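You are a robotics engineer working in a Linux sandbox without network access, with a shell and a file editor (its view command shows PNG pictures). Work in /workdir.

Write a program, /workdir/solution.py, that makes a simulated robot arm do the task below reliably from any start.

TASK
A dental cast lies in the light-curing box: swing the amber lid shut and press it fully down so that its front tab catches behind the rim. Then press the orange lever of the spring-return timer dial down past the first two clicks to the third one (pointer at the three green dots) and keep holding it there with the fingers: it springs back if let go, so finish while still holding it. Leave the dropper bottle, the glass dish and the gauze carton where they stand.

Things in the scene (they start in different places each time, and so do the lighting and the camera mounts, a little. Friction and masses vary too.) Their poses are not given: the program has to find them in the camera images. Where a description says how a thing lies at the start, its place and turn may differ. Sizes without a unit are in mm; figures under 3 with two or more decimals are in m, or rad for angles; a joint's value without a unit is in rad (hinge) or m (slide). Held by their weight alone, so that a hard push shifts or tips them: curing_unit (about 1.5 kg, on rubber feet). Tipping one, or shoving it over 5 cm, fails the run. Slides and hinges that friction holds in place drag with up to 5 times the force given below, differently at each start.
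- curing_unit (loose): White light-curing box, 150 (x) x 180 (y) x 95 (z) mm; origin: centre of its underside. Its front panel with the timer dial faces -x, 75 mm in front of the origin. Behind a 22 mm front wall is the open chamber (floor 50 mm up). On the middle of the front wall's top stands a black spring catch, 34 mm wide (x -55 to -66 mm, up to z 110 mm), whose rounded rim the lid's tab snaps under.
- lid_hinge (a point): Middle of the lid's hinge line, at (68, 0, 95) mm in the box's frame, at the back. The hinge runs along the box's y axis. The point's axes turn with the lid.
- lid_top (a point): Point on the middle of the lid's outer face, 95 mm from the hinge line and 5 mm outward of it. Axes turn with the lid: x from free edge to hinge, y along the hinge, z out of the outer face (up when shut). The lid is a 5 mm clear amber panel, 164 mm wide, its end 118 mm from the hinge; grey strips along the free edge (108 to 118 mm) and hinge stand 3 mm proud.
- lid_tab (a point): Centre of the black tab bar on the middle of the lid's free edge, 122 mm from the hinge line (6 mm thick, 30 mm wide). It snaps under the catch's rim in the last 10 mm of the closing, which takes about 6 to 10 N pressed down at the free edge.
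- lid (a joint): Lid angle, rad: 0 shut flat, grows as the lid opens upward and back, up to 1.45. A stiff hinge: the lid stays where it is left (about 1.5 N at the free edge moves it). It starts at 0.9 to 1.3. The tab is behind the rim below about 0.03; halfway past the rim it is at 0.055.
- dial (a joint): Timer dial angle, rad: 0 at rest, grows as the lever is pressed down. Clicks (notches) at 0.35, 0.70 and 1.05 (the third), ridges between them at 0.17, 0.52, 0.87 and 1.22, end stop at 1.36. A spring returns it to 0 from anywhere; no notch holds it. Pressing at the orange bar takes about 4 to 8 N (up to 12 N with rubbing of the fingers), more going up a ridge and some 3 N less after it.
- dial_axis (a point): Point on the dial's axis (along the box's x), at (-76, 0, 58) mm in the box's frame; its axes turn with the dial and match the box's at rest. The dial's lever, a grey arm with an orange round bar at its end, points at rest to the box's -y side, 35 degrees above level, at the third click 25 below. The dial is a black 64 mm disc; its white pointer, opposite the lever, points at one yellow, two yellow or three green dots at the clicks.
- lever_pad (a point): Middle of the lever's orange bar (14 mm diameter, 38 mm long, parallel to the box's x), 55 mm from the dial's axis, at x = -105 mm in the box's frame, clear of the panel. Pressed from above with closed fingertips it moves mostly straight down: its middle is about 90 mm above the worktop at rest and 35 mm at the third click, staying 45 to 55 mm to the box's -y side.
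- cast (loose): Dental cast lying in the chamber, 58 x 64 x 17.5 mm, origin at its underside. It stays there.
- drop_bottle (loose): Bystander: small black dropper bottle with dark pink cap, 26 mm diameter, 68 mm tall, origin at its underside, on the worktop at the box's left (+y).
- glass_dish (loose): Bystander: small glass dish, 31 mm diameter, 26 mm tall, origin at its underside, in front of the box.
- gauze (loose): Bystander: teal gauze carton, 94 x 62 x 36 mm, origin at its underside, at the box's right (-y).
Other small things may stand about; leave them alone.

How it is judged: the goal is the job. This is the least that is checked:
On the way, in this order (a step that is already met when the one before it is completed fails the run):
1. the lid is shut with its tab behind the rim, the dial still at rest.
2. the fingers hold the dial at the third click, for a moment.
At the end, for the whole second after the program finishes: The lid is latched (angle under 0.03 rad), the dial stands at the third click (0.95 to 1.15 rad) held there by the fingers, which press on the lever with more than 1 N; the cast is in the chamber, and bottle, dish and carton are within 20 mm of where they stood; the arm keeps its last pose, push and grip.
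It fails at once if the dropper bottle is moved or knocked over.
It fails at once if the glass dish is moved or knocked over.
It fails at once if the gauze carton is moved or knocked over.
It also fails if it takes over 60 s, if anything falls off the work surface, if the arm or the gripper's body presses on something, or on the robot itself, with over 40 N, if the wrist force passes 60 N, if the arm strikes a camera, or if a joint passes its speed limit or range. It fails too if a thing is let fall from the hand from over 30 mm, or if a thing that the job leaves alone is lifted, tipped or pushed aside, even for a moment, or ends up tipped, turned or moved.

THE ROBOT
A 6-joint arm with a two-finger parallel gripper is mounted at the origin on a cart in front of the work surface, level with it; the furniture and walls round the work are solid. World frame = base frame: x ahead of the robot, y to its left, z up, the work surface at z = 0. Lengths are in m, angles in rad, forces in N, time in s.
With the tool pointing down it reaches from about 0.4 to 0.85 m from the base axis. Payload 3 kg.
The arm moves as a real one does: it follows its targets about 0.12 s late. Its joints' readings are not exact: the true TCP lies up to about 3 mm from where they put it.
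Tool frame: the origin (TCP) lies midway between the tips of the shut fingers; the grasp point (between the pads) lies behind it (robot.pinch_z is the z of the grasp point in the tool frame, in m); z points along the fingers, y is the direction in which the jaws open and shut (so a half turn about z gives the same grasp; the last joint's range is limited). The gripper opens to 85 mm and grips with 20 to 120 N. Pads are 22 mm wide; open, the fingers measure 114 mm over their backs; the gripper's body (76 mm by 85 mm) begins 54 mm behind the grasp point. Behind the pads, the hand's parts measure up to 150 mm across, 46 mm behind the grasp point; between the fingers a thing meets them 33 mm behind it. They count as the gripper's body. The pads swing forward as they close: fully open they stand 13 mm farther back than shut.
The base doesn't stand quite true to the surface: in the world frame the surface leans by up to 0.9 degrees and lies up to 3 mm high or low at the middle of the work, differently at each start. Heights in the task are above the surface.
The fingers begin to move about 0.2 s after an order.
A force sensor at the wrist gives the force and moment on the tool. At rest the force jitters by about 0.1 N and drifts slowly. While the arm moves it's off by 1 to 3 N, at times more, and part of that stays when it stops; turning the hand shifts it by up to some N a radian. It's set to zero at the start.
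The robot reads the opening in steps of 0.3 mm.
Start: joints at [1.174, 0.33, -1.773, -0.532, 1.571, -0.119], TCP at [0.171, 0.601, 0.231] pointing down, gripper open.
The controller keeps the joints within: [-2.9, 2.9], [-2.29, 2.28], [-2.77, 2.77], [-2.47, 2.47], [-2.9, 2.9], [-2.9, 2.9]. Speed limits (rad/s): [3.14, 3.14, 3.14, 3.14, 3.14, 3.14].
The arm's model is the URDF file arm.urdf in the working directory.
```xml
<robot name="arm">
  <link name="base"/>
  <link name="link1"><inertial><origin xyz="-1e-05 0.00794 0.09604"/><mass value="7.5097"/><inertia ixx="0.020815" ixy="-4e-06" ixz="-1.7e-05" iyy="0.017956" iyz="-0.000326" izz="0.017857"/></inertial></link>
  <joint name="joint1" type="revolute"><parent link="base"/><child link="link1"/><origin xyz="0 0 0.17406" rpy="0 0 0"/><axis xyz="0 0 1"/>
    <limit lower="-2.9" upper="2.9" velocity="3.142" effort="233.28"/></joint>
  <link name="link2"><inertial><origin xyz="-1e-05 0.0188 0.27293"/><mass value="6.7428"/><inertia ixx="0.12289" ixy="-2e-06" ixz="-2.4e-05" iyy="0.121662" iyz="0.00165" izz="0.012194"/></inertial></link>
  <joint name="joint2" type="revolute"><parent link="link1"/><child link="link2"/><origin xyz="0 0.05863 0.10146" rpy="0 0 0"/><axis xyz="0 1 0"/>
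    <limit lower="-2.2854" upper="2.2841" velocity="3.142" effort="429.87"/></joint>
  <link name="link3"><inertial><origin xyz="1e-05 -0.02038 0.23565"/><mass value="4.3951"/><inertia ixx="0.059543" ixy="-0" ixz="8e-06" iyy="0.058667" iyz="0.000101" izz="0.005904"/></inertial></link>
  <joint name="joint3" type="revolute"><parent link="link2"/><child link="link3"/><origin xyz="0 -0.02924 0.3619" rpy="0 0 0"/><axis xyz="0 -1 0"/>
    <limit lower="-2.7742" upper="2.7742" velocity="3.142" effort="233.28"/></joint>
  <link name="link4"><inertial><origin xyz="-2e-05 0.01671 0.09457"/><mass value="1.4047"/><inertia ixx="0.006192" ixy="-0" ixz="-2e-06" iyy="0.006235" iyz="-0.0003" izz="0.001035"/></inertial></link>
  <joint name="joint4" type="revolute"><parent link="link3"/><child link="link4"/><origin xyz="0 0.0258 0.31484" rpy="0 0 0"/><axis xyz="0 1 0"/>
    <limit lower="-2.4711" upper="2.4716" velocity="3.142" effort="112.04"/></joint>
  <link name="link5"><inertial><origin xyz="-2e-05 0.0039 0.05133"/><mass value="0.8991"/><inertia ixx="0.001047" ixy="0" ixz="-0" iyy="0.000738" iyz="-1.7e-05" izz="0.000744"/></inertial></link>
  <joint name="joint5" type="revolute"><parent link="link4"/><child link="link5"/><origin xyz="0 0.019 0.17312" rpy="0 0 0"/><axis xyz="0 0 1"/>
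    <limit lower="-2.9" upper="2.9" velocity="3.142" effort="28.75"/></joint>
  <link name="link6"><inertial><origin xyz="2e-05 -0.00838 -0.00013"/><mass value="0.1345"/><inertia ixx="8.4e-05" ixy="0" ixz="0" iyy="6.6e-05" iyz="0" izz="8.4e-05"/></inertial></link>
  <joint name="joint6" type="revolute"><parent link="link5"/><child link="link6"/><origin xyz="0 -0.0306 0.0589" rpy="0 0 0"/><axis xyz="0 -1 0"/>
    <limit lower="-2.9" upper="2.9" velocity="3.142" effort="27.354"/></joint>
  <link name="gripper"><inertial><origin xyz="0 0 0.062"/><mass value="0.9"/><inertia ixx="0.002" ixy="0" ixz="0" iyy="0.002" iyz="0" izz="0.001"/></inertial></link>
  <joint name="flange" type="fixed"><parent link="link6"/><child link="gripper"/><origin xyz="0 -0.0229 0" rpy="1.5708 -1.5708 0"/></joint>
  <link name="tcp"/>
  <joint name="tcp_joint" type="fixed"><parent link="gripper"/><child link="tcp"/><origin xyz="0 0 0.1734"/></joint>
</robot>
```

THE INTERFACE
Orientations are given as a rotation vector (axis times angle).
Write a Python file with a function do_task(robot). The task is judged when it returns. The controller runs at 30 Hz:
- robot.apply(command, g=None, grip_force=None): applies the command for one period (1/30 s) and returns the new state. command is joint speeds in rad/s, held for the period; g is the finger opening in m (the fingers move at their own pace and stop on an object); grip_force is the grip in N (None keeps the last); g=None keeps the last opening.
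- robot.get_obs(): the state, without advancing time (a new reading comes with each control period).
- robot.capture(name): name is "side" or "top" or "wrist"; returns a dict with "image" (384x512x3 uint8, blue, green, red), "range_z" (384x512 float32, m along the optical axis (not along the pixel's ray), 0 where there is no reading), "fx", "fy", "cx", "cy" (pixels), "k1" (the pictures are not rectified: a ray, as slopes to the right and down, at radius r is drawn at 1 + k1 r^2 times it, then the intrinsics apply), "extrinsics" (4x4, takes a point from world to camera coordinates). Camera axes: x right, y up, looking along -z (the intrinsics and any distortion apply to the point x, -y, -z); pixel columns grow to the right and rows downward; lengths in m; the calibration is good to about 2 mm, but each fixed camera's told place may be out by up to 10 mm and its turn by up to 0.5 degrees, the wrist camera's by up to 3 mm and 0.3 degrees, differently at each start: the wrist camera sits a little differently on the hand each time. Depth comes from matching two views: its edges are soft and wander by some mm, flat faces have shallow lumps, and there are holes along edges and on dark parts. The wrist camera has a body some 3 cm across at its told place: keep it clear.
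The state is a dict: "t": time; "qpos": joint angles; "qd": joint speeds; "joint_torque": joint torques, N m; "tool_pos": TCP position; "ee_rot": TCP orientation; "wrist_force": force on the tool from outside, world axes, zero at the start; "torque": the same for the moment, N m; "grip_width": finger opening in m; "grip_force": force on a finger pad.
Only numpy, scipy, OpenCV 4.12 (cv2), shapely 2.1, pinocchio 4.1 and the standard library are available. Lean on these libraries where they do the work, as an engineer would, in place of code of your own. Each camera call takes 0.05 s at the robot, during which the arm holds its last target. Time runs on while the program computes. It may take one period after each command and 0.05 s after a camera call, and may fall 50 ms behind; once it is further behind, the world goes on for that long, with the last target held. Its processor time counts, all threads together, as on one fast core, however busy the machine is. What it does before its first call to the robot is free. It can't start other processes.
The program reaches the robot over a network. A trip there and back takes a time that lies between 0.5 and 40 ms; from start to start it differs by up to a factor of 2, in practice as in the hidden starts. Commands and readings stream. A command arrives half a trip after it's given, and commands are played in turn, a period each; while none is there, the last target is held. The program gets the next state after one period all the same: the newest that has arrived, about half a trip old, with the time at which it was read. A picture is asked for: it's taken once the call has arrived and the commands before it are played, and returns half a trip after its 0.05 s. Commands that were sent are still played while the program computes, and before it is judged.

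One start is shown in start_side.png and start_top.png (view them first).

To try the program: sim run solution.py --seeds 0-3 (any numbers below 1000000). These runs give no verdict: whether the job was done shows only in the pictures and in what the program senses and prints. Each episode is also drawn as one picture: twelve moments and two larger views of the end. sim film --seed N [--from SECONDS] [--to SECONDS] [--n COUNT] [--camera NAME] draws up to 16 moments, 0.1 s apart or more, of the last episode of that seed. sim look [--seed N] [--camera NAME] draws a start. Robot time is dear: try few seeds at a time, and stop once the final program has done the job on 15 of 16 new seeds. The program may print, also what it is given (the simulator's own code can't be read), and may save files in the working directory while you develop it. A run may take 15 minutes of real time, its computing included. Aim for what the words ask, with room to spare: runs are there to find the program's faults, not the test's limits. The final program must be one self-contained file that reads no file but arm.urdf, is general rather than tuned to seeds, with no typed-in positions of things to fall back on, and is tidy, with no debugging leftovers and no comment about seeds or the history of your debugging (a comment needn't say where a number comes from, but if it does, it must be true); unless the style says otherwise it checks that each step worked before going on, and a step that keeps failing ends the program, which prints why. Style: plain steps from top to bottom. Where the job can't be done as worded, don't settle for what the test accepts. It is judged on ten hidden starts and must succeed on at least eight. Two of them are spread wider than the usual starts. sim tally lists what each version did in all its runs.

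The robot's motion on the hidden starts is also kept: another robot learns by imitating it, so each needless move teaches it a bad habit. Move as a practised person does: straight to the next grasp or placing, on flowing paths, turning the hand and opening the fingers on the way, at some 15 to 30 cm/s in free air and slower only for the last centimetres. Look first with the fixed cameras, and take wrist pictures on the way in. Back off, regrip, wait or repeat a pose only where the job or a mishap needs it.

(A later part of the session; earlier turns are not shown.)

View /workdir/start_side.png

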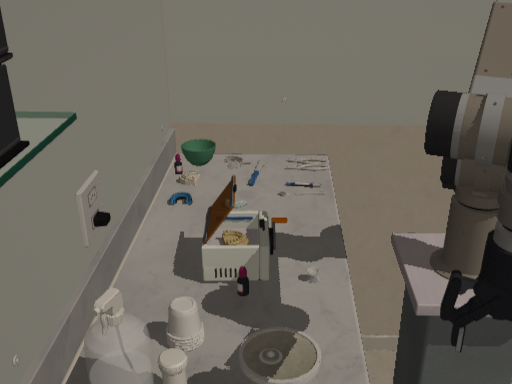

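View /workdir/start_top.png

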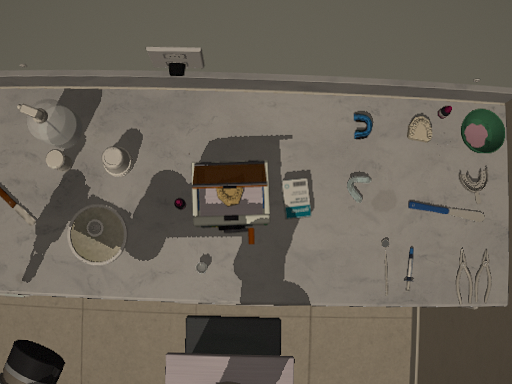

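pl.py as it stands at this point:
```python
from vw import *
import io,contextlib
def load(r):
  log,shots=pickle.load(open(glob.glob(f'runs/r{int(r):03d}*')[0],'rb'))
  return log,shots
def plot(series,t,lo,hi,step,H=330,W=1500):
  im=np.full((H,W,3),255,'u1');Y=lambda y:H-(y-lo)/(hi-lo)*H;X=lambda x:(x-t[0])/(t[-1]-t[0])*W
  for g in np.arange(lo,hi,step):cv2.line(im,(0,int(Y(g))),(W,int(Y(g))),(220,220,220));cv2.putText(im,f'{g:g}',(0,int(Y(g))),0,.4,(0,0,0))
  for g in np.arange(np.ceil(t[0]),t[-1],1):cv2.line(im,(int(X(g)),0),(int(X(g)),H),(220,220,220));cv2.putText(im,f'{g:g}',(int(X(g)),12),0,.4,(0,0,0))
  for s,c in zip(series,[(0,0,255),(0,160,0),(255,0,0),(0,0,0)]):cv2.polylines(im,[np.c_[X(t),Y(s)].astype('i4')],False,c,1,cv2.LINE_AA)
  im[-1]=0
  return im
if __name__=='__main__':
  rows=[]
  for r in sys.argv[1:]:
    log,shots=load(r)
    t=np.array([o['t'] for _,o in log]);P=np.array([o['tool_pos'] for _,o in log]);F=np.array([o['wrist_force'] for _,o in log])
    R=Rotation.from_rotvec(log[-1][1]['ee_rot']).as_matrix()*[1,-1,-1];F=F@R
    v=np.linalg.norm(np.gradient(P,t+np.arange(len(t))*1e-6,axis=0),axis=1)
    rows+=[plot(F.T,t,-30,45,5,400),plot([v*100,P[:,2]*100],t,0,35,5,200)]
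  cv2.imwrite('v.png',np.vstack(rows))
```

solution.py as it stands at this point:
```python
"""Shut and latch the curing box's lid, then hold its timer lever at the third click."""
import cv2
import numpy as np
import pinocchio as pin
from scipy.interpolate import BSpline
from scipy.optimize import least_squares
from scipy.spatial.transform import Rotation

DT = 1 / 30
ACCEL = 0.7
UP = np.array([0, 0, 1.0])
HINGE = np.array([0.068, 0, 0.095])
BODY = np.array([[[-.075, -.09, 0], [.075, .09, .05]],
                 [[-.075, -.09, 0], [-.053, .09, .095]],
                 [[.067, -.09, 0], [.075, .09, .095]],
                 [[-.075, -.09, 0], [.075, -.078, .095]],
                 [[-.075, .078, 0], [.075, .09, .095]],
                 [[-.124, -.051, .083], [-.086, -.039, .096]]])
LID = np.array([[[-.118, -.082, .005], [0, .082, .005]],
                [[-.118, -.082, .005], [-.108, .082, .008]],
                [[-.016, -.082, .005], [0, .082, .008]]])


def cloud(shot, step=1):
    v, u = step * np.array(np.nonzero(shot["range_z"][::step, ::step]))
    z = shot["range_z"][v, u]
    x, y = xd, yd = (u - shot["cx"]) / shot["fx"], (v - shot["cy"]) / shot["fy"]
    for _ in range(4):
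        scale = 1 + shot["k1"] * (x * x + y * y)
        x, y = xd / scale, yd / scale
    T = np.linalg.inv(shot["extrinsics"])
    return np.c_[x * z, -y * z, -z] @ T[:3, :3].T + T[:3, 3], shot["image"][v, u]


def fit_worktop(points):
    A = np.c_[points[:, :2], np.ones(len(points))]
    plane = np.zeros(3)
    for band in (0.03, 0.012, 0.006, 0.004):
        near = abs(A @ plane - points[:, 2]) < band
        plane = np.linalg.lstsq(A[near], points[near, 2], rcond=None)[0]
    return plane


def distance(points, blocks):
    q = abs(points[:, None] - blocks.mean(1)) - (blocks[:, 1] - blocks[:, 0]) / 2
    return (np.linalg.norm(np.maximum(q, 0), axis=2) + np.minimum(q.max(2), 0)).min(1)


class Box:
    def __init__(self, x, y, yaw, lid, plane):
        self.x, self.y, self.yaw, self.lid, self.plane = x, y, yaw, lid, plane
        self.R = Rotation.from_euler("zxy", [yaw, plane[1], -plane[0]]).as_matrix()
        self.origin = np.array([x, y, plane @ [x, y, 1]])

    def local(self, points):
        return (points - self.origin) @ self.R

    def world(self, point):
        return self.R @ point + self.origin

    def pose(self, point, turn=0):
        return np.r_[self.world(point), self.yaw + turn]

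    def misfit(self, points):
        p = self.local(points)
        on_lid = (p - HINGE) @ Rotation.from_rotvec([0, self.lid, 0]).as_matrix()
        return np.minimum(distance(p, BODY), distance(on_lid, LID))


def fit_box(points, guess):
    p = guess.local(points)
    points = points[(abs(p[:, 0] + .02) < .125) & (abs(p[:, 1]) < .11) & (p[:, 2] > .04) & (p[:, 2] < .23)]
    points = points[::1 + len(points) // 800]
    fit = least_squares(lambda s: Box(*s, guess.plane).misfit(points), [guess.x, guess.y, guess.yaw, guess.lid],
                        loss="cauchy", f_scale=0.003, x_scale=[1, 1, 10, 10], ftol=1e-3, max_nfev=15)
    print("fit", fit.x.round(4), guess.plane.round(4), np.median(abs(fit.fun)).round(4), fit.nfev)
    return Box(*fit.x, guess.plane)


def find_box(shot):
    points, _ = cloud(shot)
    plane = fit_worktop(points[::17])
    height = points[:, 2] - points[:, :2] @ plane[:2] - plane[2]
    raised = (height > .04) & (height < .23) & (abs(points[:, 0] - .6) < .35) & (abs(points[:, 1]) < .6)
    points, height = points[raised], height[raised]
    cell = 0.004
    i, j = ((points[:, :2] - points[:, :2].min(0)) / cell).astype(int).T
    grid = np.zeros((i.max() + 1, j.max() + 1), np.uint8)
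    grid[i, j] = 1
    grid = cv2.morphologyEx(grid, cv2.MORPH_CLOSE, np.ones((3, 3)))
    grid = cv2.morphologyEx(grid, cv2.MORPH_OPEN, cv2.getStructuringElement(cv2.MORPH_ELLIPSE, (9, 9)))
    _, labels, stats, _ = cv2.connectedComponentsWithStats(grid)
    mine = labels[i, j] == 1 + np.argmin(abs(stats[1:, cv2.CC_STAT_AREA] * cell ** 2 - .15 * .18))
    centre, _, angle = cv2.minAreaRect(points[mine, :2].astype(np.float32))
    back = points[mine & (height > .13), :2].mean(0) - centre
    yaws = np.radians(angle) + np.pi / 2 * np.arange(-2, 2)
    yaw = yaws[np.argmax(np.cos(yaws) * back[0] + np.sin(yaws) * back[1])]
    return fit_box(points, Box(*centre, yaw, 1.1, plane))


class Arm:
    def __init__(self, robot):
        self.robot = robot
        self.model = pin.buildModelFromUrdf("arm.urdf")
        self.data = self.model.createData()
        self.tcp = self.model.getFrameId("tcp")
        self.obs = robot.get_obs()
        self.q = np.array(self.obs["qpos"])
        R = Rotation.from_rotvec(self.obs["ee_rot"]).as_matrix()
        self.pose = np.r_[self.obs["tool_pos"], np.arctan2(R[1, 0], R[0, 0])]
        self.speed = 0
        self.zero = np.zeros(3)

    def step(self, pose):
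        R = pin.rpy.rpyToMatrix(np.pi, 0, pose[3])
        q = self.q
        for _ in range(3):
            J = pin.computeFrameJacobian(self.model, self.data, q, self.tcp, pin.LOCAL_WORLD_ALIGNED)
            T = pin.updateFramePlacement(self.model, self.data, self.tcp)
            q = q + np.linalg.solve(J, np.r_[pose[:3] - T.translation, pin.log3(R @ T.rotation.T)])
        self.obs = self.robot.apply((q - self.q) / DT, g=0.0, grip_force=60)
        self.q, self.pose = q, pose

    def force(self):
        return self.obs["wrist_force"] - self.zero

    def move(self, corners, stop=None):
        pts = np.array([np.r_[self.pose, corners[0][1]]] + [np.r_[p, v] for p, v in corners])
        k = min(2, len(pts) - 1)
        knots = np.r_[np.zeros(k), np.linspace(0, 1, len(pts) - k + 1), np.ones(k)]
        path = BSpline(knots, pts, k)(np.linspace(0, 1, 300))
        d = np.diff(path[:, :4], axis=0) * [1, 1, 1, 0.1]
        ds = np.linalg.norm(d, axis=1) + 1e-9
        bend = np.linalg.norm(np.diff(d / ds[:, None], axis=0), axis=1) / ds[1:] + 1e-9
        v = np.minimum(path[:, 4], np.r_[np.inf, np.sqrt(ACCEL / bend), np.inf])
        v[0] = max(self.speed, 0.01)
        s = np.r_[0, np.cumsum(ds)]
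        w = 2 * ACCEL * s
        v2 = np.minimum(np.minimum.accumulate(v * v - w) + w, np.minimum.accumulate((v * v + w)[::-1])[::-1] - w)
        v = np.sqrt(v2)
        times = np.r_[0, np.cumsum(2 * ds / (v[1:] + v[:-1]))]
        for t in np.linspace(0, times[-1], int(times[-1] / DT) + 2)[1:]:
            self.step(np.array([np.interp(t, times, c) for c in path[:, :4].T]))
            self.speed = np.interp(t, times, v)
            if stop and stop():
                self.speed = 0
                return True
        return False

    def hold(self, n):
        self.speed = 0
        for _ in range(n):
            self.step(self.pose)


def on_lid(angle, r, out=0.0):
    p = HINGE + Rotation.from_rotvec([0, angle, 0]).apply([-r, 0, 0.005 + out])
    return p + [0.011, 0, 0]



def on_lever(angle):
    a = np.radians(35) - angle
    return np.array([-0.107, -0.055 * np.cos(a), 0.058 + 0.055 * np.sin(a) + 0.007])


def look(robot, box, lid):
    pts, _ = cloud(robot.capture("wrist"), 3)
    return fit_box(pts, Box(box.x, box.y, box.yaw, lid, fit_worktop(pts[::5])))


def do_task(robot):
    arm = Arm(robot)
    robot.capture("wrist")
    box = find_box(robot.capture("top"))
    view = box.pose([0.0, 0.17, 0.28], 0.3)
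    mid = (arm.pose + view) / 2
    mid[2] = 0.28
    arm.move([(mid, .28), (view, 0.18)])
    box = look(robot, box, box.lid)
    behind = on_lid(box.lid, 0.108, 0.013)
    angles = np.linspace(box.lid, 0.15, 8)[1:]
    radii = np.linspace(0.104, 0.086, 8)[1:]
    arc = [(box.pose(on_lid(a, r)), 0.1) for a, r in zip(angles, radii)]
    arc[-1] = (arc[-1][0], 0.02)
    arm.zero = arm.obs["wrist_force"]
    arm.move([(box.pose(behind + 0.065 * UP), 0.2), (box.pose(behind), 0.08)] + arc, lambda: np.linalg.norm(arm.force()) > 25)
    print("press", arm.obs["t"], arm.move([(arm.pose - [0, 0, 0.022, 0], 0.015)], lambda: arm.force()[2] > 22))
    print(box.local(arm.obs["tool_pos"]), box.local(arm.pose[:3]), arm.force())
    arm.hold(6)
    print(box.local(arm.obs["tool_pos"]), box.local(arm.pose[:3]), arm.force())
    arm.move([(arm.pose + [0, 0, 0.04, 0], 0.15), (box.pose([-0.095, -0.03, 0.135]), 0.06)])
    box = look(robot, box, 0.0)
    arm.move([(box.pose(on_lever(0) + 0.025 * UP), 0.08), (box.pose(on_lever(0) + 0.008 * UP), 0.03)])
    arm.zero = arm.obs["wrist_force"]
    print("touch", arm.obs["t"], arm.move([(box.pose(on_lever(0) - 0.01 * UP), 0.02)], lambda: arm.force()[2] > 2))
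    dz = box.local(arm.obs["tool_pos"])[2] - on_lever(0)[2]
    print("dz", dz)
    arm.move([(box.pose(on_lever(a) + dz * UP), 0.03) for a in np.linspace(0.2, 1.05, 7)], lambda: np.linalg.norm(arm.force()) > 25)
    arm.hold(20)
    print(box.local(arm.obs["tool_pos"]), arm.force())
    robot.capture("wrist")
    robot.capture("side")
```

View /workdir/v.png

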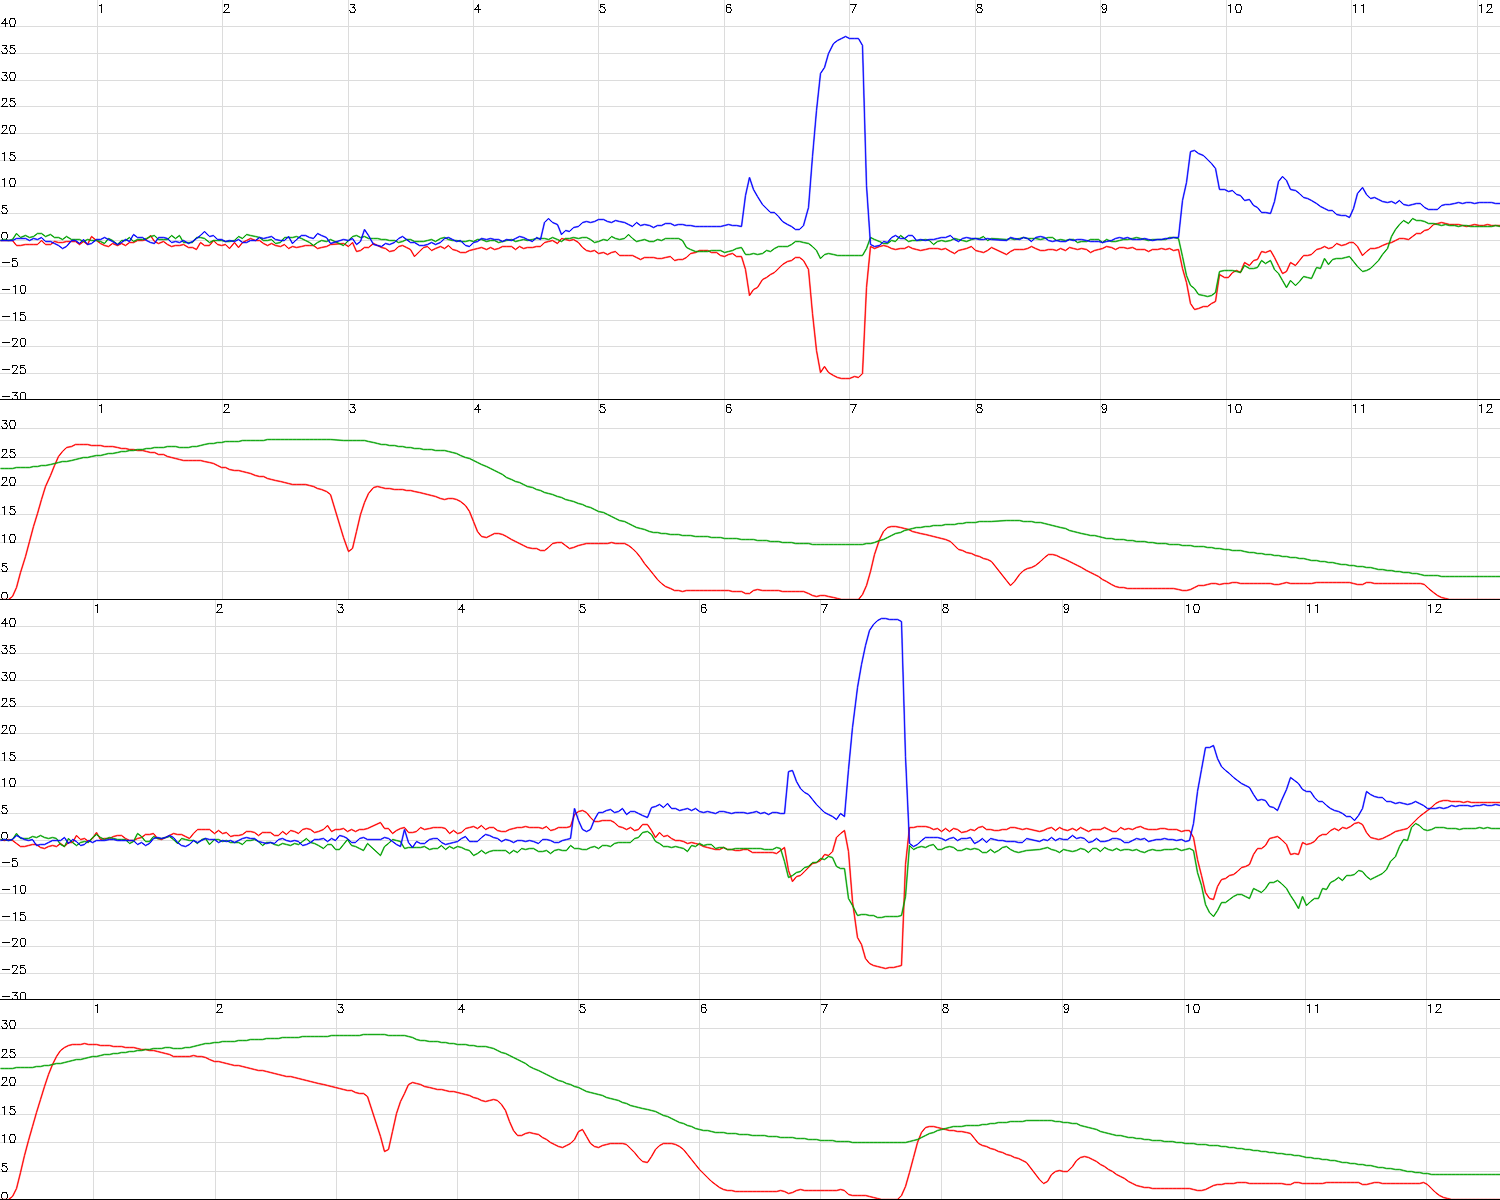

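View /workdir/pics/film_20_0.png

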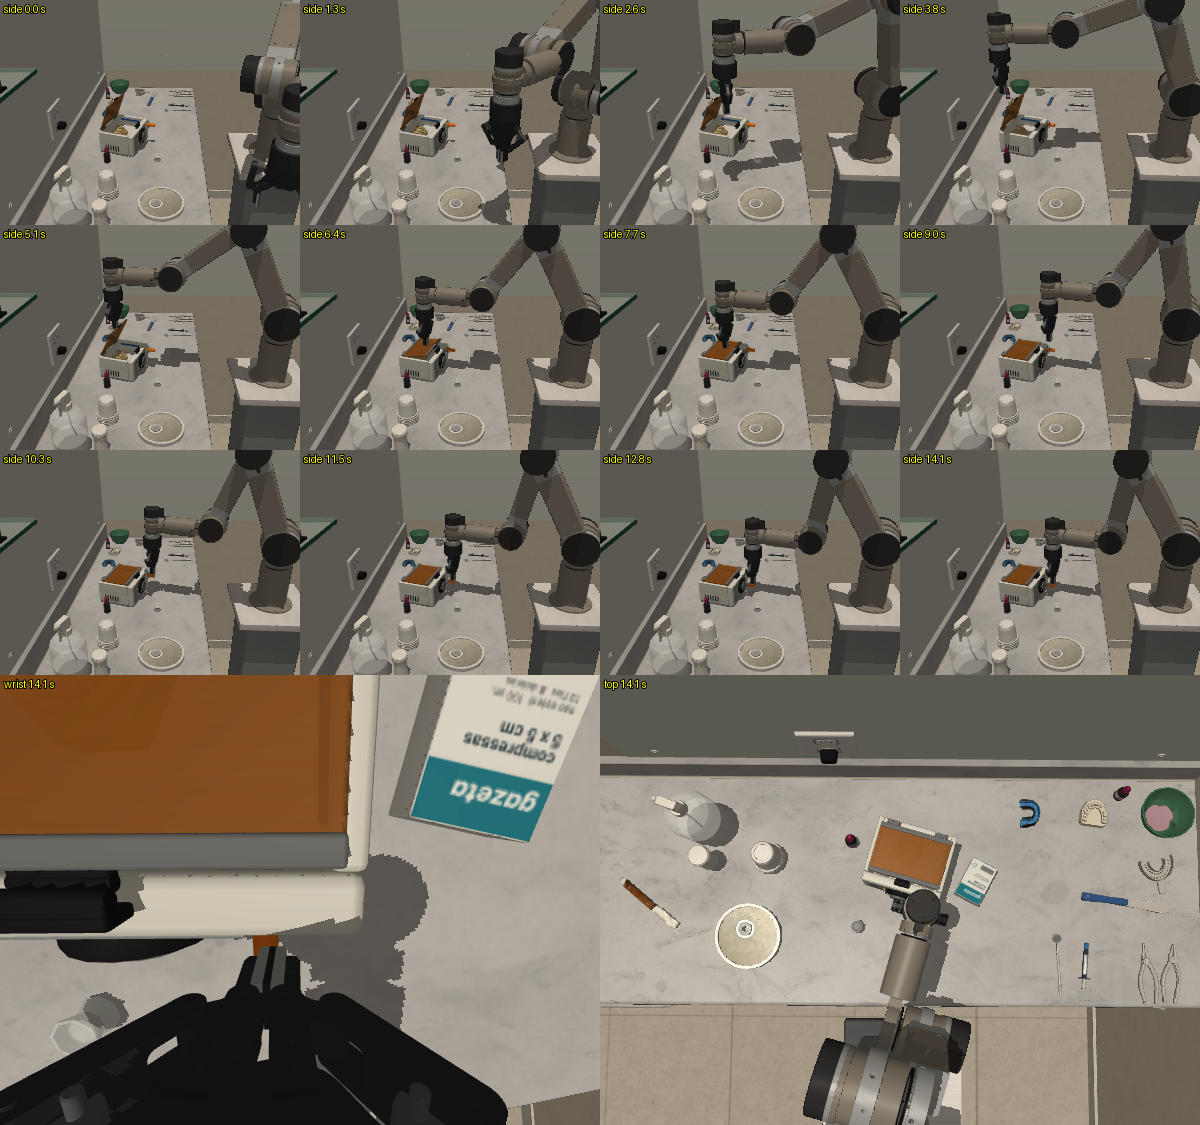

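```bash
cd /workdir; cat > jt.py <<'E'
from pl import *
rows=[]
for r in sys.argv[1:]:
    log,shots=load(r)
    t=np.array([o['t'] for _,o in log]);Q=np.array([o['qpos'] for _,o in log]);C=np.array([c for c,_ in log]);T=shots[0][3]['qpos']+np.cumsum(C,0)*DT
    V=np.array([o['qd'] for _,o in log])
    E=(T-Q)*1000; E2=E-V*150
    rows+=[plot(E2.T[:4],t,-14,14,2,330),plot(V.T[:4],t,-.5,.5,.1,200),plot(E2.T[4:],t,-14,14,2,200)]
    print(E[-1].round(2))
cv2.imwrite('v.png',np.vstack(rows))
E
python3 jt.py 2 3; python3 - <<'E'
import sys; sys.path.insert(0,'/workdir')
import os; os.chdir('/workdir')
from pl import *
ims=[]
for r in(2,3):
    log,shots=load(r)
    ims.append(np.hstack([s[2]['image'] for s in shots[-3:]]))
cv2.imwrite('w.png',np.vstack(ims))
E
```

View /workdir/v.png

View /workdir/w.png

```text
[8.45 0.57 0.07 2.23 0.01 6.43]
[ 8.08  0.68  0.51  2.33 -0.95  6.31]
```

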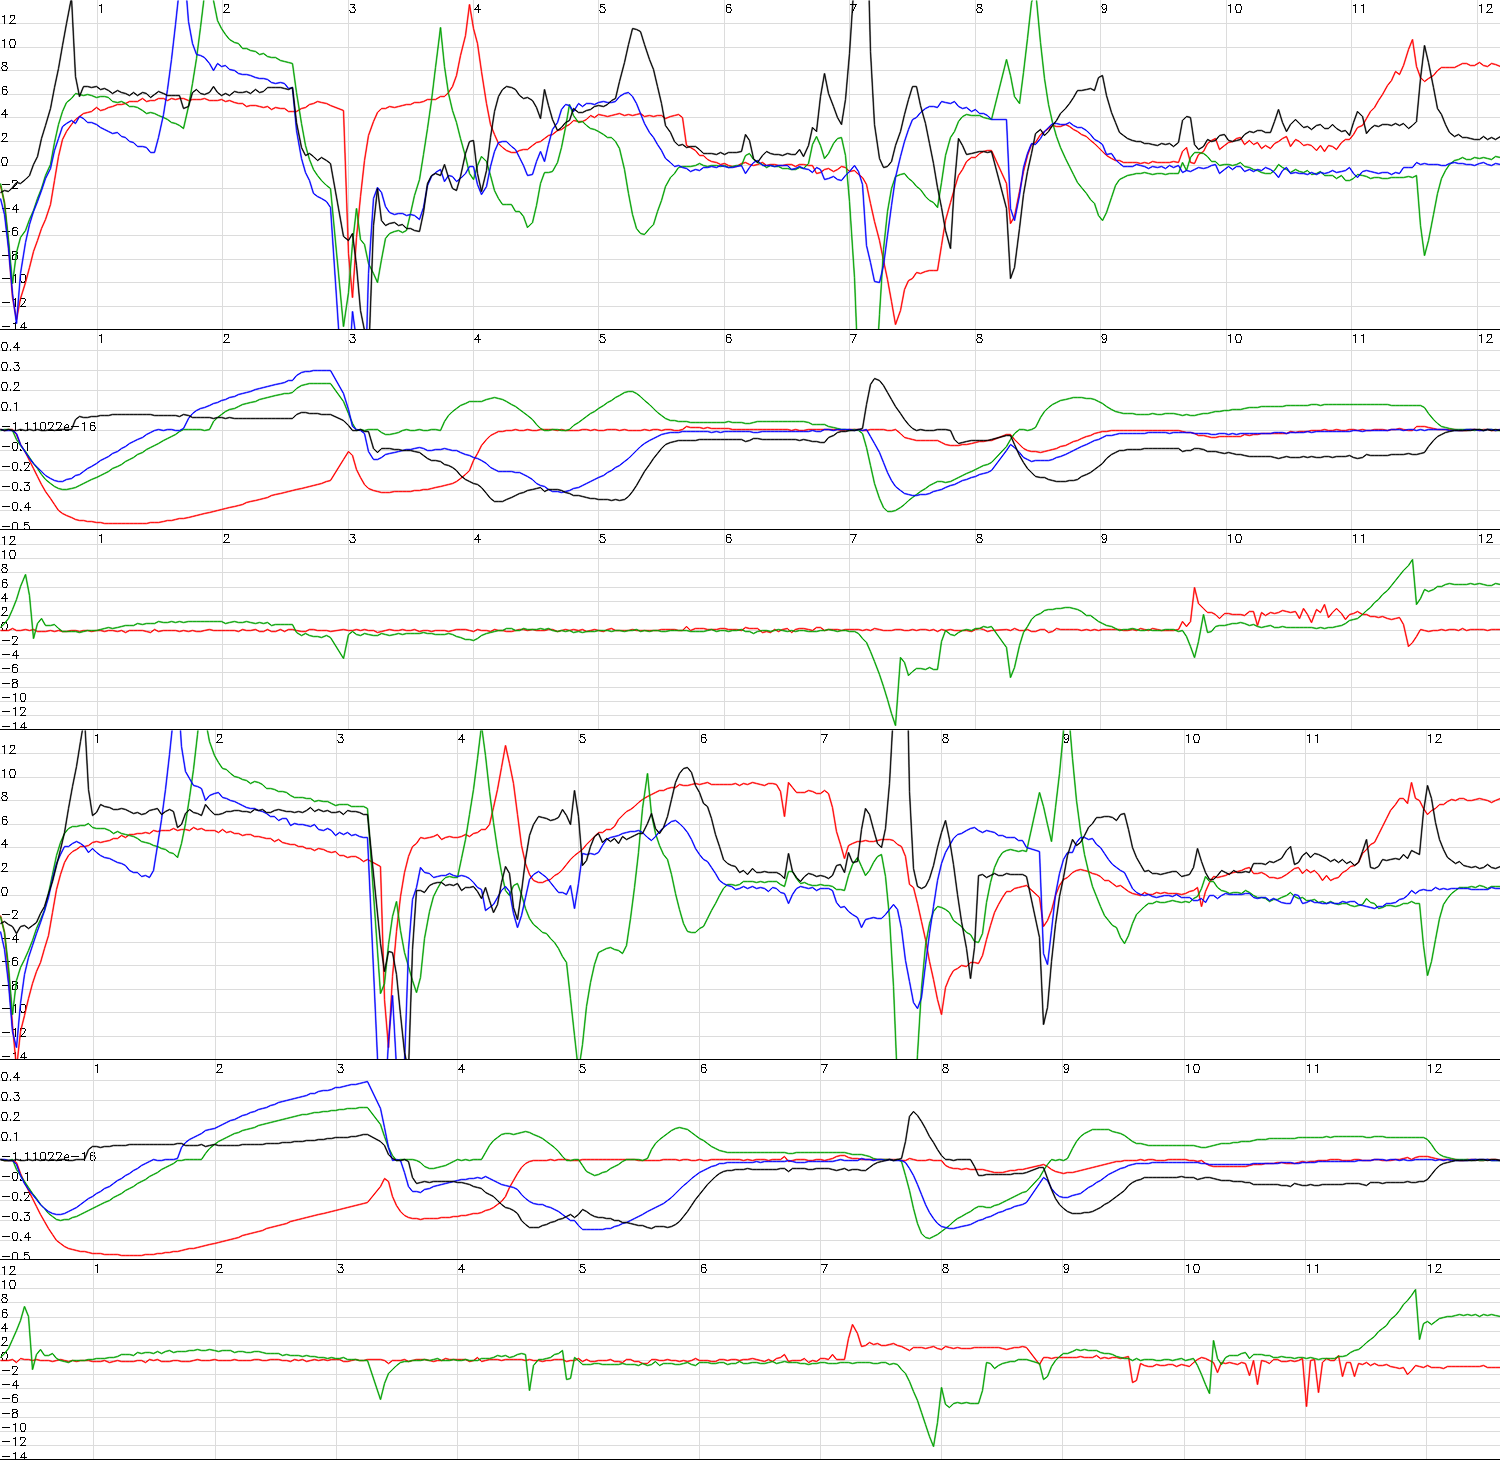

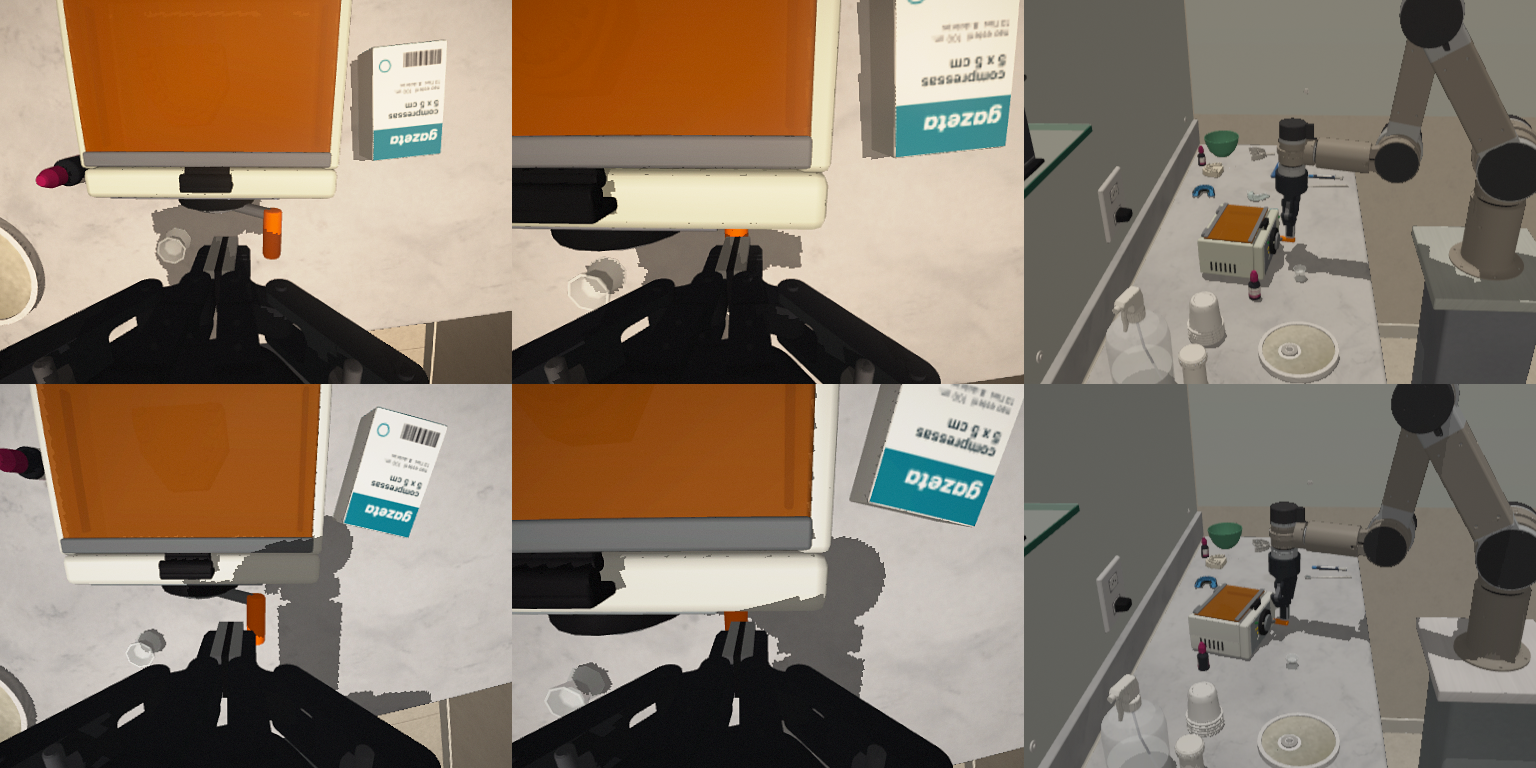

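```bash
cd /workdir; cat > solution.py <<'E'
"""Shut and latch the curing box's lid, then hold its timer lever at the third click.

Both are done with the shut fingertips pointing down. A hand pose is (x, y, z, yaw).
"""
from dataclasses import dataclass, replace
from functools import cached_property

import cv2
import numpy as np
import pinocchio as pin
from scipy.interpolate import BSpline
from scipy.optimize import least_squares
from scipy.signal import find_peaks
from scipy.spatial.transform import Rotation

DT = 1 / 30
ACCEL = 1.0          # m/s^2, along and across the path
FORCE_LIMIT = 32.0   # N, a push ends here whatever else it was waiting for
TRIES = 3
UP = np.array([0.0, 0.0, 1.0])

# The box in its own frame; each block is (low corner, high corner).
HINGE = np.array([0.068, 0.0, 0.095])
BODY = np.array([[[-0.075, -0.090, 0.000], [0.075, 0.090, 0.050]],       # base
                 [[-0.075, -0.090, 0.050], [-0.053, 0.090, 0.095]],      # front wall
                 [[0.063, -0.090, 0.050], [0.075, 0.090, 0.095]],        # back wall
                 [[-0.075, -0.090, 0.050], [0.075, -0.078, 0.095]],      # right wall
                 [[-0.075, 0.078, 0.050], [0.075, 0.090, 0.095]],        # left wall
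                 [[-0.124, -0.051, 0.083], [-0.086, -0.039, 0.096]]])    # lever bar
# The lid in the hinge's frame.
LID = np.array([[[-0.118, -0.082, 0.000], [0.000, 0.082, 0.005]],        # panel
                [[-0.118, -0.082, 0.005], [-0.108, 0.082, 0.008]]])      # strip at the free edge
SHUT_LID_Z = 0.100
LATCHED = 0.03
THIRD_CLICK = 1.05


class Failed(Exception):
    """A step kept failing; the message says why."""


# ---------------------------------------------------------------- seeing

@dataclass(frozen=True)
class Box:
    """Place and turn of the box, its lid angle and the worktop (z = a x + b y + c) under it."""
    x: float
    y: float
    yaw: float
    lid: float
    worktop: np.ndarray

    @cached_property
    def rotation(self):
        return pin.rpy.rpyToMatrix(self.worktop[1], -self.worktop[0], 0) @ pin.rpy.rpyToMatrix(0, 0, self.yaw)

    @cached_property
    def origin(self):
        return np.array([self.x, self.y, self.worktop @ [self.x, self.y, 1]])

    def local(self, points):
        return (points - self.origin) @ self.rotation

    def pose(self, point, turn=0.0):
        """Hand pose at a point given in the box's frame, turned by `turn` from the box."""
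        return np.r_[self.rotation @ point + self.origin, self.yaw + turn]

    def on_hinge(self, points):
        return (self.local(points) - HINGE) @ pin.rpy.rpyToMatrix(0, self.lid, 0)


def point_cloud(shot, stride):
    """World points of a depth picture, and the place of the camera."""
    v, u = stride * np.array(np.nonzero(shot["range_z"][::stride, ::stride]))
    depth = shot["range_z"][v, u]
    K = np.array([[shot["fx"], 0, shot["cx"]], [0, shot["fy"], shot["cy"]], [0, 0, 1]])
    x, y = cv2.undistortPoints(np.c_[u, v].astype(float), K, np.array([shot["k1"], 0, 0, 0]))[:, 0].T
    T = np.linalg.inv(shot["extrinsics"])
    return np.c_[x * depth, -y * depth, -depth] @ T[:3, :3].T + T[:3, 3], T[:3, 3]


def fit_worktop(points):
    points = points[::1 + len(points) // 3000]
    A = np.c_[points[:, :2], np.ones(len(points))]
    plane = np.zeros(3)
    for band in (0.03, 0.012, 0.006, 0.004):
        near = abs(A @ plane - points[:, 2]) < band
        plane = np.linalg.lstsq(A[near], points[near, 2], rcond=None)[0]
    return plane


def visible_faces(blocks, eye):
    """The faces of the blocks that are turned to the eye, as blocks of no thickness."""
    faces = []
    for block in blocks:
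        nearest = np.clip(eye, *block)
        for axis in np.flatnonzero(nearest != eye):
            faces.append(block.copy())
            faces[-1][:, axis] = nearest[axis]
    return np.array(faces)


def distance(points, faces):
    p = np.ascontiguousarray(points.T)
    gap = p - np.clip(p, faces[:, 0, :, None], faces[:, 1, :, None])
    return np.sqrt((gap * gap).sum(axis=1).min(axis=0))


def fit_box(points, eye, guess):
    """Fit the model to the points near the guess. Returns the box and the median misfit."""
    p = guess.local(points)
    points = points[np.all((p > [-0.145, -0.11, 0.045]) & (p < [0.1, 0.11, 0.23]), axis=1)]
    if len(points) < 200:
        return guess, np.inf
    points = points[::1 + len(points) // 600]
    body = visible_faces(BODY, guess.local(eye))

    def lid_misfit(box):
        return distance(box.on_hinge(points), visible_faces(LID, box.on_hinge(eye)))

    def misfit(state):
        box = Box(*state, guess.worktop)
        return np.minimum(distance(box.local(points), body), lid_misfit(box))

    lid = min(np.arange(0, 1.45, 0.1), key=lambda a: np.minimum(lid_misfit(replace(guess, lid=a)), 0.02).sum())
    state = [guess.x, guess.y, guess.yaw, lid]
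    for softness in (0.008, 0.002):
        fit = least_squares(misfit, state, loss="soft_l1", f_scale=softness, x_scale=[1, 1, 10, 10],
                            ftol=1e-3, max_nfev=8)
        state = fit.x
    return Box(*state, guess.worktop), np.median(fit.fun)


def match_outline(points, worktop):
    """Rough place and turn of the box: slide its height profile over a height map of the scene."""
    cell, corner, size, half = 0.005, np.array([0.2, -0.6]), (160, 240), 27
    heights = np.zeros(size, np.float32)
    index = np.round((points[:, :2] - corner) / cell).astype(int)
    inside = np.all((index >= 0) & (index < size), axis=1)
    above = points[:, 2] - points[:, :2] @ worktop[:2] - worktop[2]
    np.maximum.at(heights, tuple(index[inside].T), np.minimum(above[inside], HINGE[2]).astype(np.float32))

    profile = np.zeros((2 * half + 1,) * 2, np.float32)
    for block in BODY:
        (i0, j0), (i1, j1) = np.round(block[:, :2] / cell).astype(int) + half
        profile[i0:i1 + 1, j0:j1 + 1] = block[1, 2]

    matches = []
    for degrees in range(-60, 61, 4):
        turned = cv2.warpAffine(profile, cv2.getRotationMatrix2D((half, half), degrees, 1), profile.shape)
        cost, _, (j, i), _ = cv2.minMaxLoc(cv2.matchTemplate(heights, turned, cv2.TM_SQDIFF))
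        matches.append((cost, *(corner + cell * (np.array([i, j]) + half)), np.radians(degrees)))
    return Box(*min(matches)[1:], 0.0, worktop)


def look_from_top(robot):
    """The box, and the x of the wall behind it."""
    for _ in range(TRIES):
        points, eye = point_cloud(robot.capture("top"), stride=1)
        box, misfit = fit_box(points, eye, match_outline(points, fit_worktop(points)))
        if misfit < 0.007:
            wall = points[(points[:, 0] > box.x) & (abs(points[:, 1] - box.y) < 0.3) & (points[:, 2] > 0.28), 0]
            return box, np.percentile(wall, 5) if len(wall) else np.inf
    raise Failed("the top camera does not find the curing box")


def look_from_wrist(robot, guess):
    for _ in range(TRIES):
        points, eye = point_cloud(robot.capture("wrist"), stride=4)
        guess, misfit = fit_box(points, eye, replace(guess, worktop=fit_worktop(points)))
        if misfit < 0.002:
            return guess
    raise Failed("the wrist pictures do not match the curing box")


# ---------------------------------------------------------------- moving

def hand_rotation(yaw):
    return pin.rpy.rpyToMatrix(np.pi, 0, yaw)


class Arm:
    """Streams hand poses to the robot as joint speeds, with the fingers shut."""

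    def __init__(self, robot):
        self.robot = robot
        self.model = pin.buildModelFromUrdf("arm.urdf")
        self.data = self.model.createData()
        self.tcp = self.model.getFrameId("tcp")
        self.obs = robot.get_obs()
        R = Rotation.from_rotvec(self.obs["ee_rot"]).as_matrix()
        self.q = np.array(self.obs["qpos"])
        self.target = np.r_[self.tip, np.arctan2(R[1, 0], R[0, 0])]
        self.speed = 0.0
        self.tare()

    @property
    def tip(self):
        return np.array(self.obs["tool_pos"])

    @property
    def force(self):
        return self.obs["wrist_force"] - self.force_zero

    @property
    def blocked(self):
        return np.linalg.norm(self.force) > FORCE_LIMIT

    def tare(self):
        self.force_zero = np.array(self.obs["wrist_force"])

    def step(self, pose):
        q, R = self.q, hand_rotation(pose[3])
        for _ in range(3):
            J = pin.computeFrameJacobian(self.model, self.data, q, self.tcp, pin.LOCAL_WORLD_ALIGNED)
            T = pin.updateFramePlacement(self.model, self.data, self.tcp)
            q = q + np.linalg.solve(J, np.r_[pose[:3] - T.translation, pin.log3(R @ T.rotation.T)])
        if np.any(abs(q) > self.model.upperPositionLimit - 0.01):
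            raise Failed("the path leaves the arm's reach")
        self.obs = self.robot.apply((q - self.q) / DT, g=0.0, grip_force=60.0)
        self.q, self.target = q, pose

    def follow(self, *corners):
        """Run along a curve that rounds the (pose, speed) corners and ends on the last one.

        Yields after each period, so that the caller can feel its way and break off.
        """
        points = np.array([np.r_[self.target, corners[0][1]]] + [np.r_[corner] for corner in corners])
        degree = min(2, len(corners))
        knots = np.r_[np.zeros(degree), np.linspace(0, 1, len(points) - degree + 1), np.ones(degree)]
        path = BSpline(knots, points, degree)(np.linspace(0, 1, 300))
        steps = np.diff(path[:, :4], axis=0) * [1, 1, 1, 0.1]   # a radian counts as 10 cm
        ds = np.linalg.norm(steps, axis=1) + 1e-9
        bend = np.linalg.norm(np.diff(steps / ds[:, None], axis=0), axis=1) / ds[1:] + 1e-9

        # The fastest speeds that keep to the corners' speeds and to ACCEL.
        v2 = np.minimum(path[:, 4] ** 2, np.r_[max(self.speed, 0.01) ** 2, ACCEL / bend, np.inf])
        gain = 2 * ACCEL * np.r_[0, np.cumsum(ds)]
        v = np.sqrt(np.minimum(np.minimum.accumulate(v2 - gain) + gain,
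                               np.minimum.accumulate((v2 + gain)[::-1])[::-1] - gain))
        times = np.r_[0, np.cumsum(2 * ds / (v[1:] + v[:-1]))]

        for t in np.linspace(0, times[-1], int(times[-1] / DT) + 2)[1:]:
            self.step(np.array([np.interp(t, times, column) for column in path[:, :4].T]))
            self.speed = np.interp(t, times, v)
            yield

    def move(self, *corners):
        for _ in self.follow(*corners):
            pass

    def shifted(self, dz):
        return self.target + [0, 0, dz, 0]

    def hold(self, seconds):
        self.speed = 0.0
        for _ in range(round(seconds / DT)):
            self.step(self.target)


# ---------------------------------------------------------------- the job

def on_lid(angle, radius, gap=0.0):
    """TCP, in the box's frame, with the fingertips' front edge `gap` off the lid's outer face."""
    return HINGE + pin.rpy.rpyToMatrix(0, angle, 0) @ [-radius, 0, 0.005 + gap] + [0.011, 0, 0]


def behind_lid(box):
    return on_lid(box.lid, 0.108, gap=0.013)


def on_lever(dial):
    """TCP, in the box's frame, with the fingertips on top of the lever's bar."""
    lever = np.radians(35) - dial
    # Rubbing hinders most at the start of the stroke, so there the fingertips roll along with the bar.
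    roll = np.interp(dial, [-0.3, 0.3, THIRD_CLICK], [0.004, -0.002, 0.002])
    return np.array([-0.108, -0.055 * np.cos(lever) + roll, 0.058 + 0.055 * np.sin(lever) + 0.007])


def turn_clear_of_wall(robot, arm, box, wall_x):
    """The least turn of the hand that keeps the wrist camera off the wall when behind the lid."""
    eye = np.linalg.inv(robot.capture("wrist")["extrinsics"])[:3, 3]
    mount = (eye - arm.tip) @ hand_rotation(arm.target[3])
    for turn in np.radians(np.arange(0, 91, 15)):
        pose = box.pose(behind_lid(box), turn)
        if pose[0] + (hand_rotation(pose[3]) @ mount)[0] < wall_x - 0.035:
            break
    return turn


def approach_box(arm, box, turn):
    """Fly toward the back of the lid, as far as a place where the wrist camera sees the whole box."""
    goal = box.pose(behind_lid(box), turn)
    goal[2] = 0.28
    view = goal + [-0.05, 0.14, 0, 0.2 * (arm.target[3] - goal[3])]
    bend = view + [-0.06, 0.15, 0, 0.25 * (arm.target[3] - goal[3])]
    arm.move((bend, 0.28), (view, 0.22))


def swing_lid(arm, box, turn):
    """Drop in behind the lid and swing it down to just above the catch.

    The fingertips slide toward the hinge as they go: that drag holds the box down, where a
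    push square to a steep lid with a stiff hinge would tip it forward.
    """
    arm.tare()
    angles = np.linspace(max(box.lid, 0.2), 0.16, 8)[1:]
    radii = np.linspace(0.104, 0.085, 8)[1:]
    speeds = [0.1, 0.13, 0.13, 0.13, 0.13, 0.1, 0.025]
    arc = [(box.pose(on_lid(a, r), turn), v) for a, r, v in zip(angles, radii, speeds)]
    behind = behind_lid(box)
    for _ in arm.follow((box.pose(behind + 0.065 * UP, turn), 0.22), (box.pose(behind, turn), 0.1), *arc):
        if arm.blocked:
            return False
    return True


def latch_lid(arm):
    """Press the tab past the rim until the lid bottoms. Returns the TCP there, or None."""
    drag = arm.force[2]
    for _ in arm.follow((arm.shifted(-0.02), 0.025)):
        if arm.force[2] > drag + 3.5:
            break
    rim_z = arm.tip[2]

    # Past the rim the force falls off; it rises again when the lid is down.
    least = np.inf
    for _ in arm.follow((arm.shifted(-0.012), 0.01)):
        if arm.tip[2] < rim_z - 0.003:
            least = min(least, arm.force[2])
        if arm.force[2] > least + 6 or arm.blocked:
            return arm.tip
    return None


def lift_to_lever(arm, box):
    """Lift off and go to just above the lever, where the wrist camera sees the lid and the bar."""
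    arm.move((arm.shifted(max(0.035, 0.12 - arm.tip[2])), 0.18), (box.pose([-0.09, -0.02, 0.133]), 0.12))


def press_lever(arm, box, shut_tip):
    """Press the lever down to the third click. Returns how many clicks were felt."""
    # Touching the shut lid gave the box's height better than the camera does.
    lift = (box.local(shut_tip)[2] - SHUT_LID_Z) * UP
    stop_z = box.pose(on_lever(THIRD_CLICK) + lift)[2] + 0.002   # the arm trails its target by this much
    dials = [-0.35, -0.15, 0.0, 0.15, 0.3, 0.5, 0.7, 0.9, 1.0, 1.15]
    speeds = [0.1, 0.04, 0.03, 0.045, 0.045, 0.045, 0.045, 0.03, 0.012, 0.012]
    arm.tare()
    forces = []
    for _ in arm.follow(*[(box.pose(on_lever(a) + lift), v) for a, v in zip(dials, speeds)]):
        forces.append(arm.force[2])
        if arm.tip[2] < stop_z or arm.blocked:
            break
    arm.hold(0.3)
    ridges, _ = find_peaks(forces, height=4.0, prominence=1.8, distance=7)
    return len(ridges)


def run(robot):
    arm = Arm(robot)

    # 1. Find the box from above, then again from the wrist on the way in.
    box, wall_x = look_from_top(robot)
    turn = turn_clear_of_wall(robot, arm, box, wall_x)
    approach_box(arm, box, turn)
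    box = look_from_wrist(robot, box)

    # 2. Swing the lid shut and latch it; check it on the way to the lever.
    for _ in range(TRIES):
        shut_tip = latch_lid(arm) if swing_lid(arm, box, turn) else None
        lift_to_lever(arm, box)
        box = look_from_wrist(robot, box)
        if shut_tip is not None and box.lid < LATCHED:
            break
        print(f"The lid is not latched (it stands at {box.lid:.2f} rad).")
        arm.move((np.r_[arm.target[:2], box.pose(behind_lid(box))[2] + 0.065, box.yaw], 0.15))
    else:
        raise Failed("the lid does not latch")

    # 3. Press the lever to the third click and stay there.
    for _ in range(TRIES):
        clicks = press_lever(arm, box, shut_tip)
        if clicks == 3 and arm.force[2] > 2.0 and not arm.blocked:
            print(f"Lid latched; holding the dial at the third click with {arm.force[2]:.1f} N.")
            return
        print(f"The dial is not held at the third click ({clicks} clicks felt, {arm.force[2]:.1f} N).")
        lift_to_lever(arm, box)
        box = look_from_wrist(robot, box)
    raise Failed("the dial cannot be brought to the third click")


def do_task(robot):
    try:
        run(robot)
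    except Failed as reason:
        print(f"Stopped: {reason}.")
E
cat > tp.py <<'E'
from pl import *
import time
st=lambda b:np.array([b.x,b.y,b.yaw,b.lid]).round(4)
for f in sorted(glob.glob('data/g*')):
    d=pickle.load(open(f,'rb'));t=time.process_time()
    P,eye=point_cloud(d['top'],1);g=match_outline(P,fit_worktop(P));b,m=fit_box(P,eye,g);print(st(g),st(b),round(m,4),round(time.process_time()-t,3))
rng=np.random.default_rng(0)
for r in range(4):
    log,shots=load(r)
    top=[s for s in shots if s[0]=='top'][0][2];P,eye=point_cloud(top,1);b0,m=fit_box(P,eye,match_outline(P,fit_worktop(P)))
    for n,i,c,o in [s for s in shots if s[0]=='wrist' and s[1]>0][:2 if r>1 else 4]:
        t=time.process_time();P,eye=point_cloud(c,4);w=fit_worktop(P);b,m=fit_box(P,eye,replace(b0,worktop=w));t=time.process_time()-t
        E=np.array([st(fit_box(P,eye,Box(*(st(b)+rng.uniform(-1,1,4)*[.022,.022,.08,0]),w))[0])-st(b) for _ in range(30)])
        print(r,st(b),round(m,4),round(t,3),'maxerr',abs(E).max(0).round(4))
E
OMP_NUM_THREADS=1 OPENBLAS_NUM_THREADS=1 python3 tp.py
```

```text
[ 0.535  -0.025  -0.2094  0.    ] [ 0.536  -0.0234 -0.2182  0.9452] 0.0035 0.065
[0.525  0.07   0.2094 0.    ] [0.5255 0.069  0.1804 1.28  ] 0.0041 0.055
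[ 0.635  -0.025   0.5585  0.    ] [ 0.635  -0.0319  0.4845  1.2234] 0.0041 0.06
[ 0.565  -0.005  -0.1396  0.    ] [ 0.563  -0.0045 -0.1323  1.1776] 0.0032 0.057
[ 0.63   -0.005  -0.0698  0.    ] [ 0.6333 -0.0047  0.0137  1.0306] 0.0042 0.057
[ 0.645   0.09   -0.0698  0.    ] [ 0.6477  0.0953 -0.0764  0.9317] 0.0029 0.057
[ 0.54    0.08   -0.4189  0.    ] [ 0.5452  0.0844 -0.3915  1.1146] 0.0035 0.056
[ 0.615  -0.09    0.0698  0.    ] [ 0.6155 -0.0884  0.0985  1.1614] 0.0039 0.054
[ 0.575   0.035  -0.1396  0.    ] [ 0.5744  0.0321 -0.1391  0.9973] 0.0032 0.053
[ 0.61   -0.035  -0.2793  0.    ] [ 0.6077 -0.0336 -0.2958  1.2866] 0.0041 0.056
[0.505  0.165  0.3491 0.    ] [0.5009 0.1708 0.4135 0.9306] 0.0033 0.054
[0.56   0.02   0.0698 0.    ] [ 0.5591  0.0195  0.0726 -0.4301] 0.0044 0.056
[ 0.58    0.065  -0.3491  0.    ] [ 0.5827  0.0718 -0.3393  1.0302] 0.0033 0.055
[ 0.575  -0.075  -0.2094  0.    ] [ 0.5748 -0.0741 -0.1813  1.1334] 0.0041 0.053
[ 0.525  -0.045  -0.2094  0.    ] [ 0.5248 -0.0462 -0.2001  0.9221] 0.0027 0.054
[ 0.54   -0.05   -0.2793  0.    ] [ 0.54   -0.0506 -0.2588  1.0971] 0.0034 0.055
0 [ 0.5798  0.0182 -0.1446  1.018 ] 0.0006 0.011 maxerr [0.0002 0.0004 0.0028 0.0023]
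0 [ 0.5797  0.0179 -0.1454  1.0185] 0.0007 0.011 maxerr [0.0002 0.0002 0.0012 0.003 ]
0 [ 0.5798  0.0219 -0.144   1.0199] 0.0006 0.009 maxerr [0.0012 0.0075 0.0029 0.0016]
0 [ 0.579   0.02   -0.1415  1.0235] 0.0006 0.009 maxerr [0.0003 0.001  0.0041 0.0031]
1 [ 0.6051 -0.0357 -0.2714  1.2233] 0.0007 0.01 maxerr [0.0002 0.0003 0.0011 0.0019]
1 [ 0.605  -0.0357 -0.273   1.2222] 0.0006 0.01 maxerr [0.0005 0.0004 0.0014 0.0045]
1 [ 0.6049 -0.0311 -0.2695  1.2237] 0.0005 0.01 maxerr [0.001  0.0035 0.0018 0.002 ]
1 [ 0.6039 -0.0337 -0.2753  1.2271] 0.0008 0.008 maxerr [0.0002 0.0007 0.0029 0.0014]
2 [ 0.5798  0.0183 -0.1442  1.0171] 0.0007 0.009 maxerr [0.0002 0.0005 0.0049 0.0034]
2 [ 0.5106  0.0354 -0.341   0.907 ] 0.0209 0.014 maxerr [0.0289 0.0204 0.206  0.2484]
3 [ 0.605  -0.0359 -0.2694  1.2233] 0.0007 0.01 maxerr [0.0001 0.0003 0.0032 0.0023]
3 [ 0.535  -0.0211 -0.3823  0.9107] 0.0204 0.012 maxerr [0.0278 0.0194 0.2378 0.2639]
```

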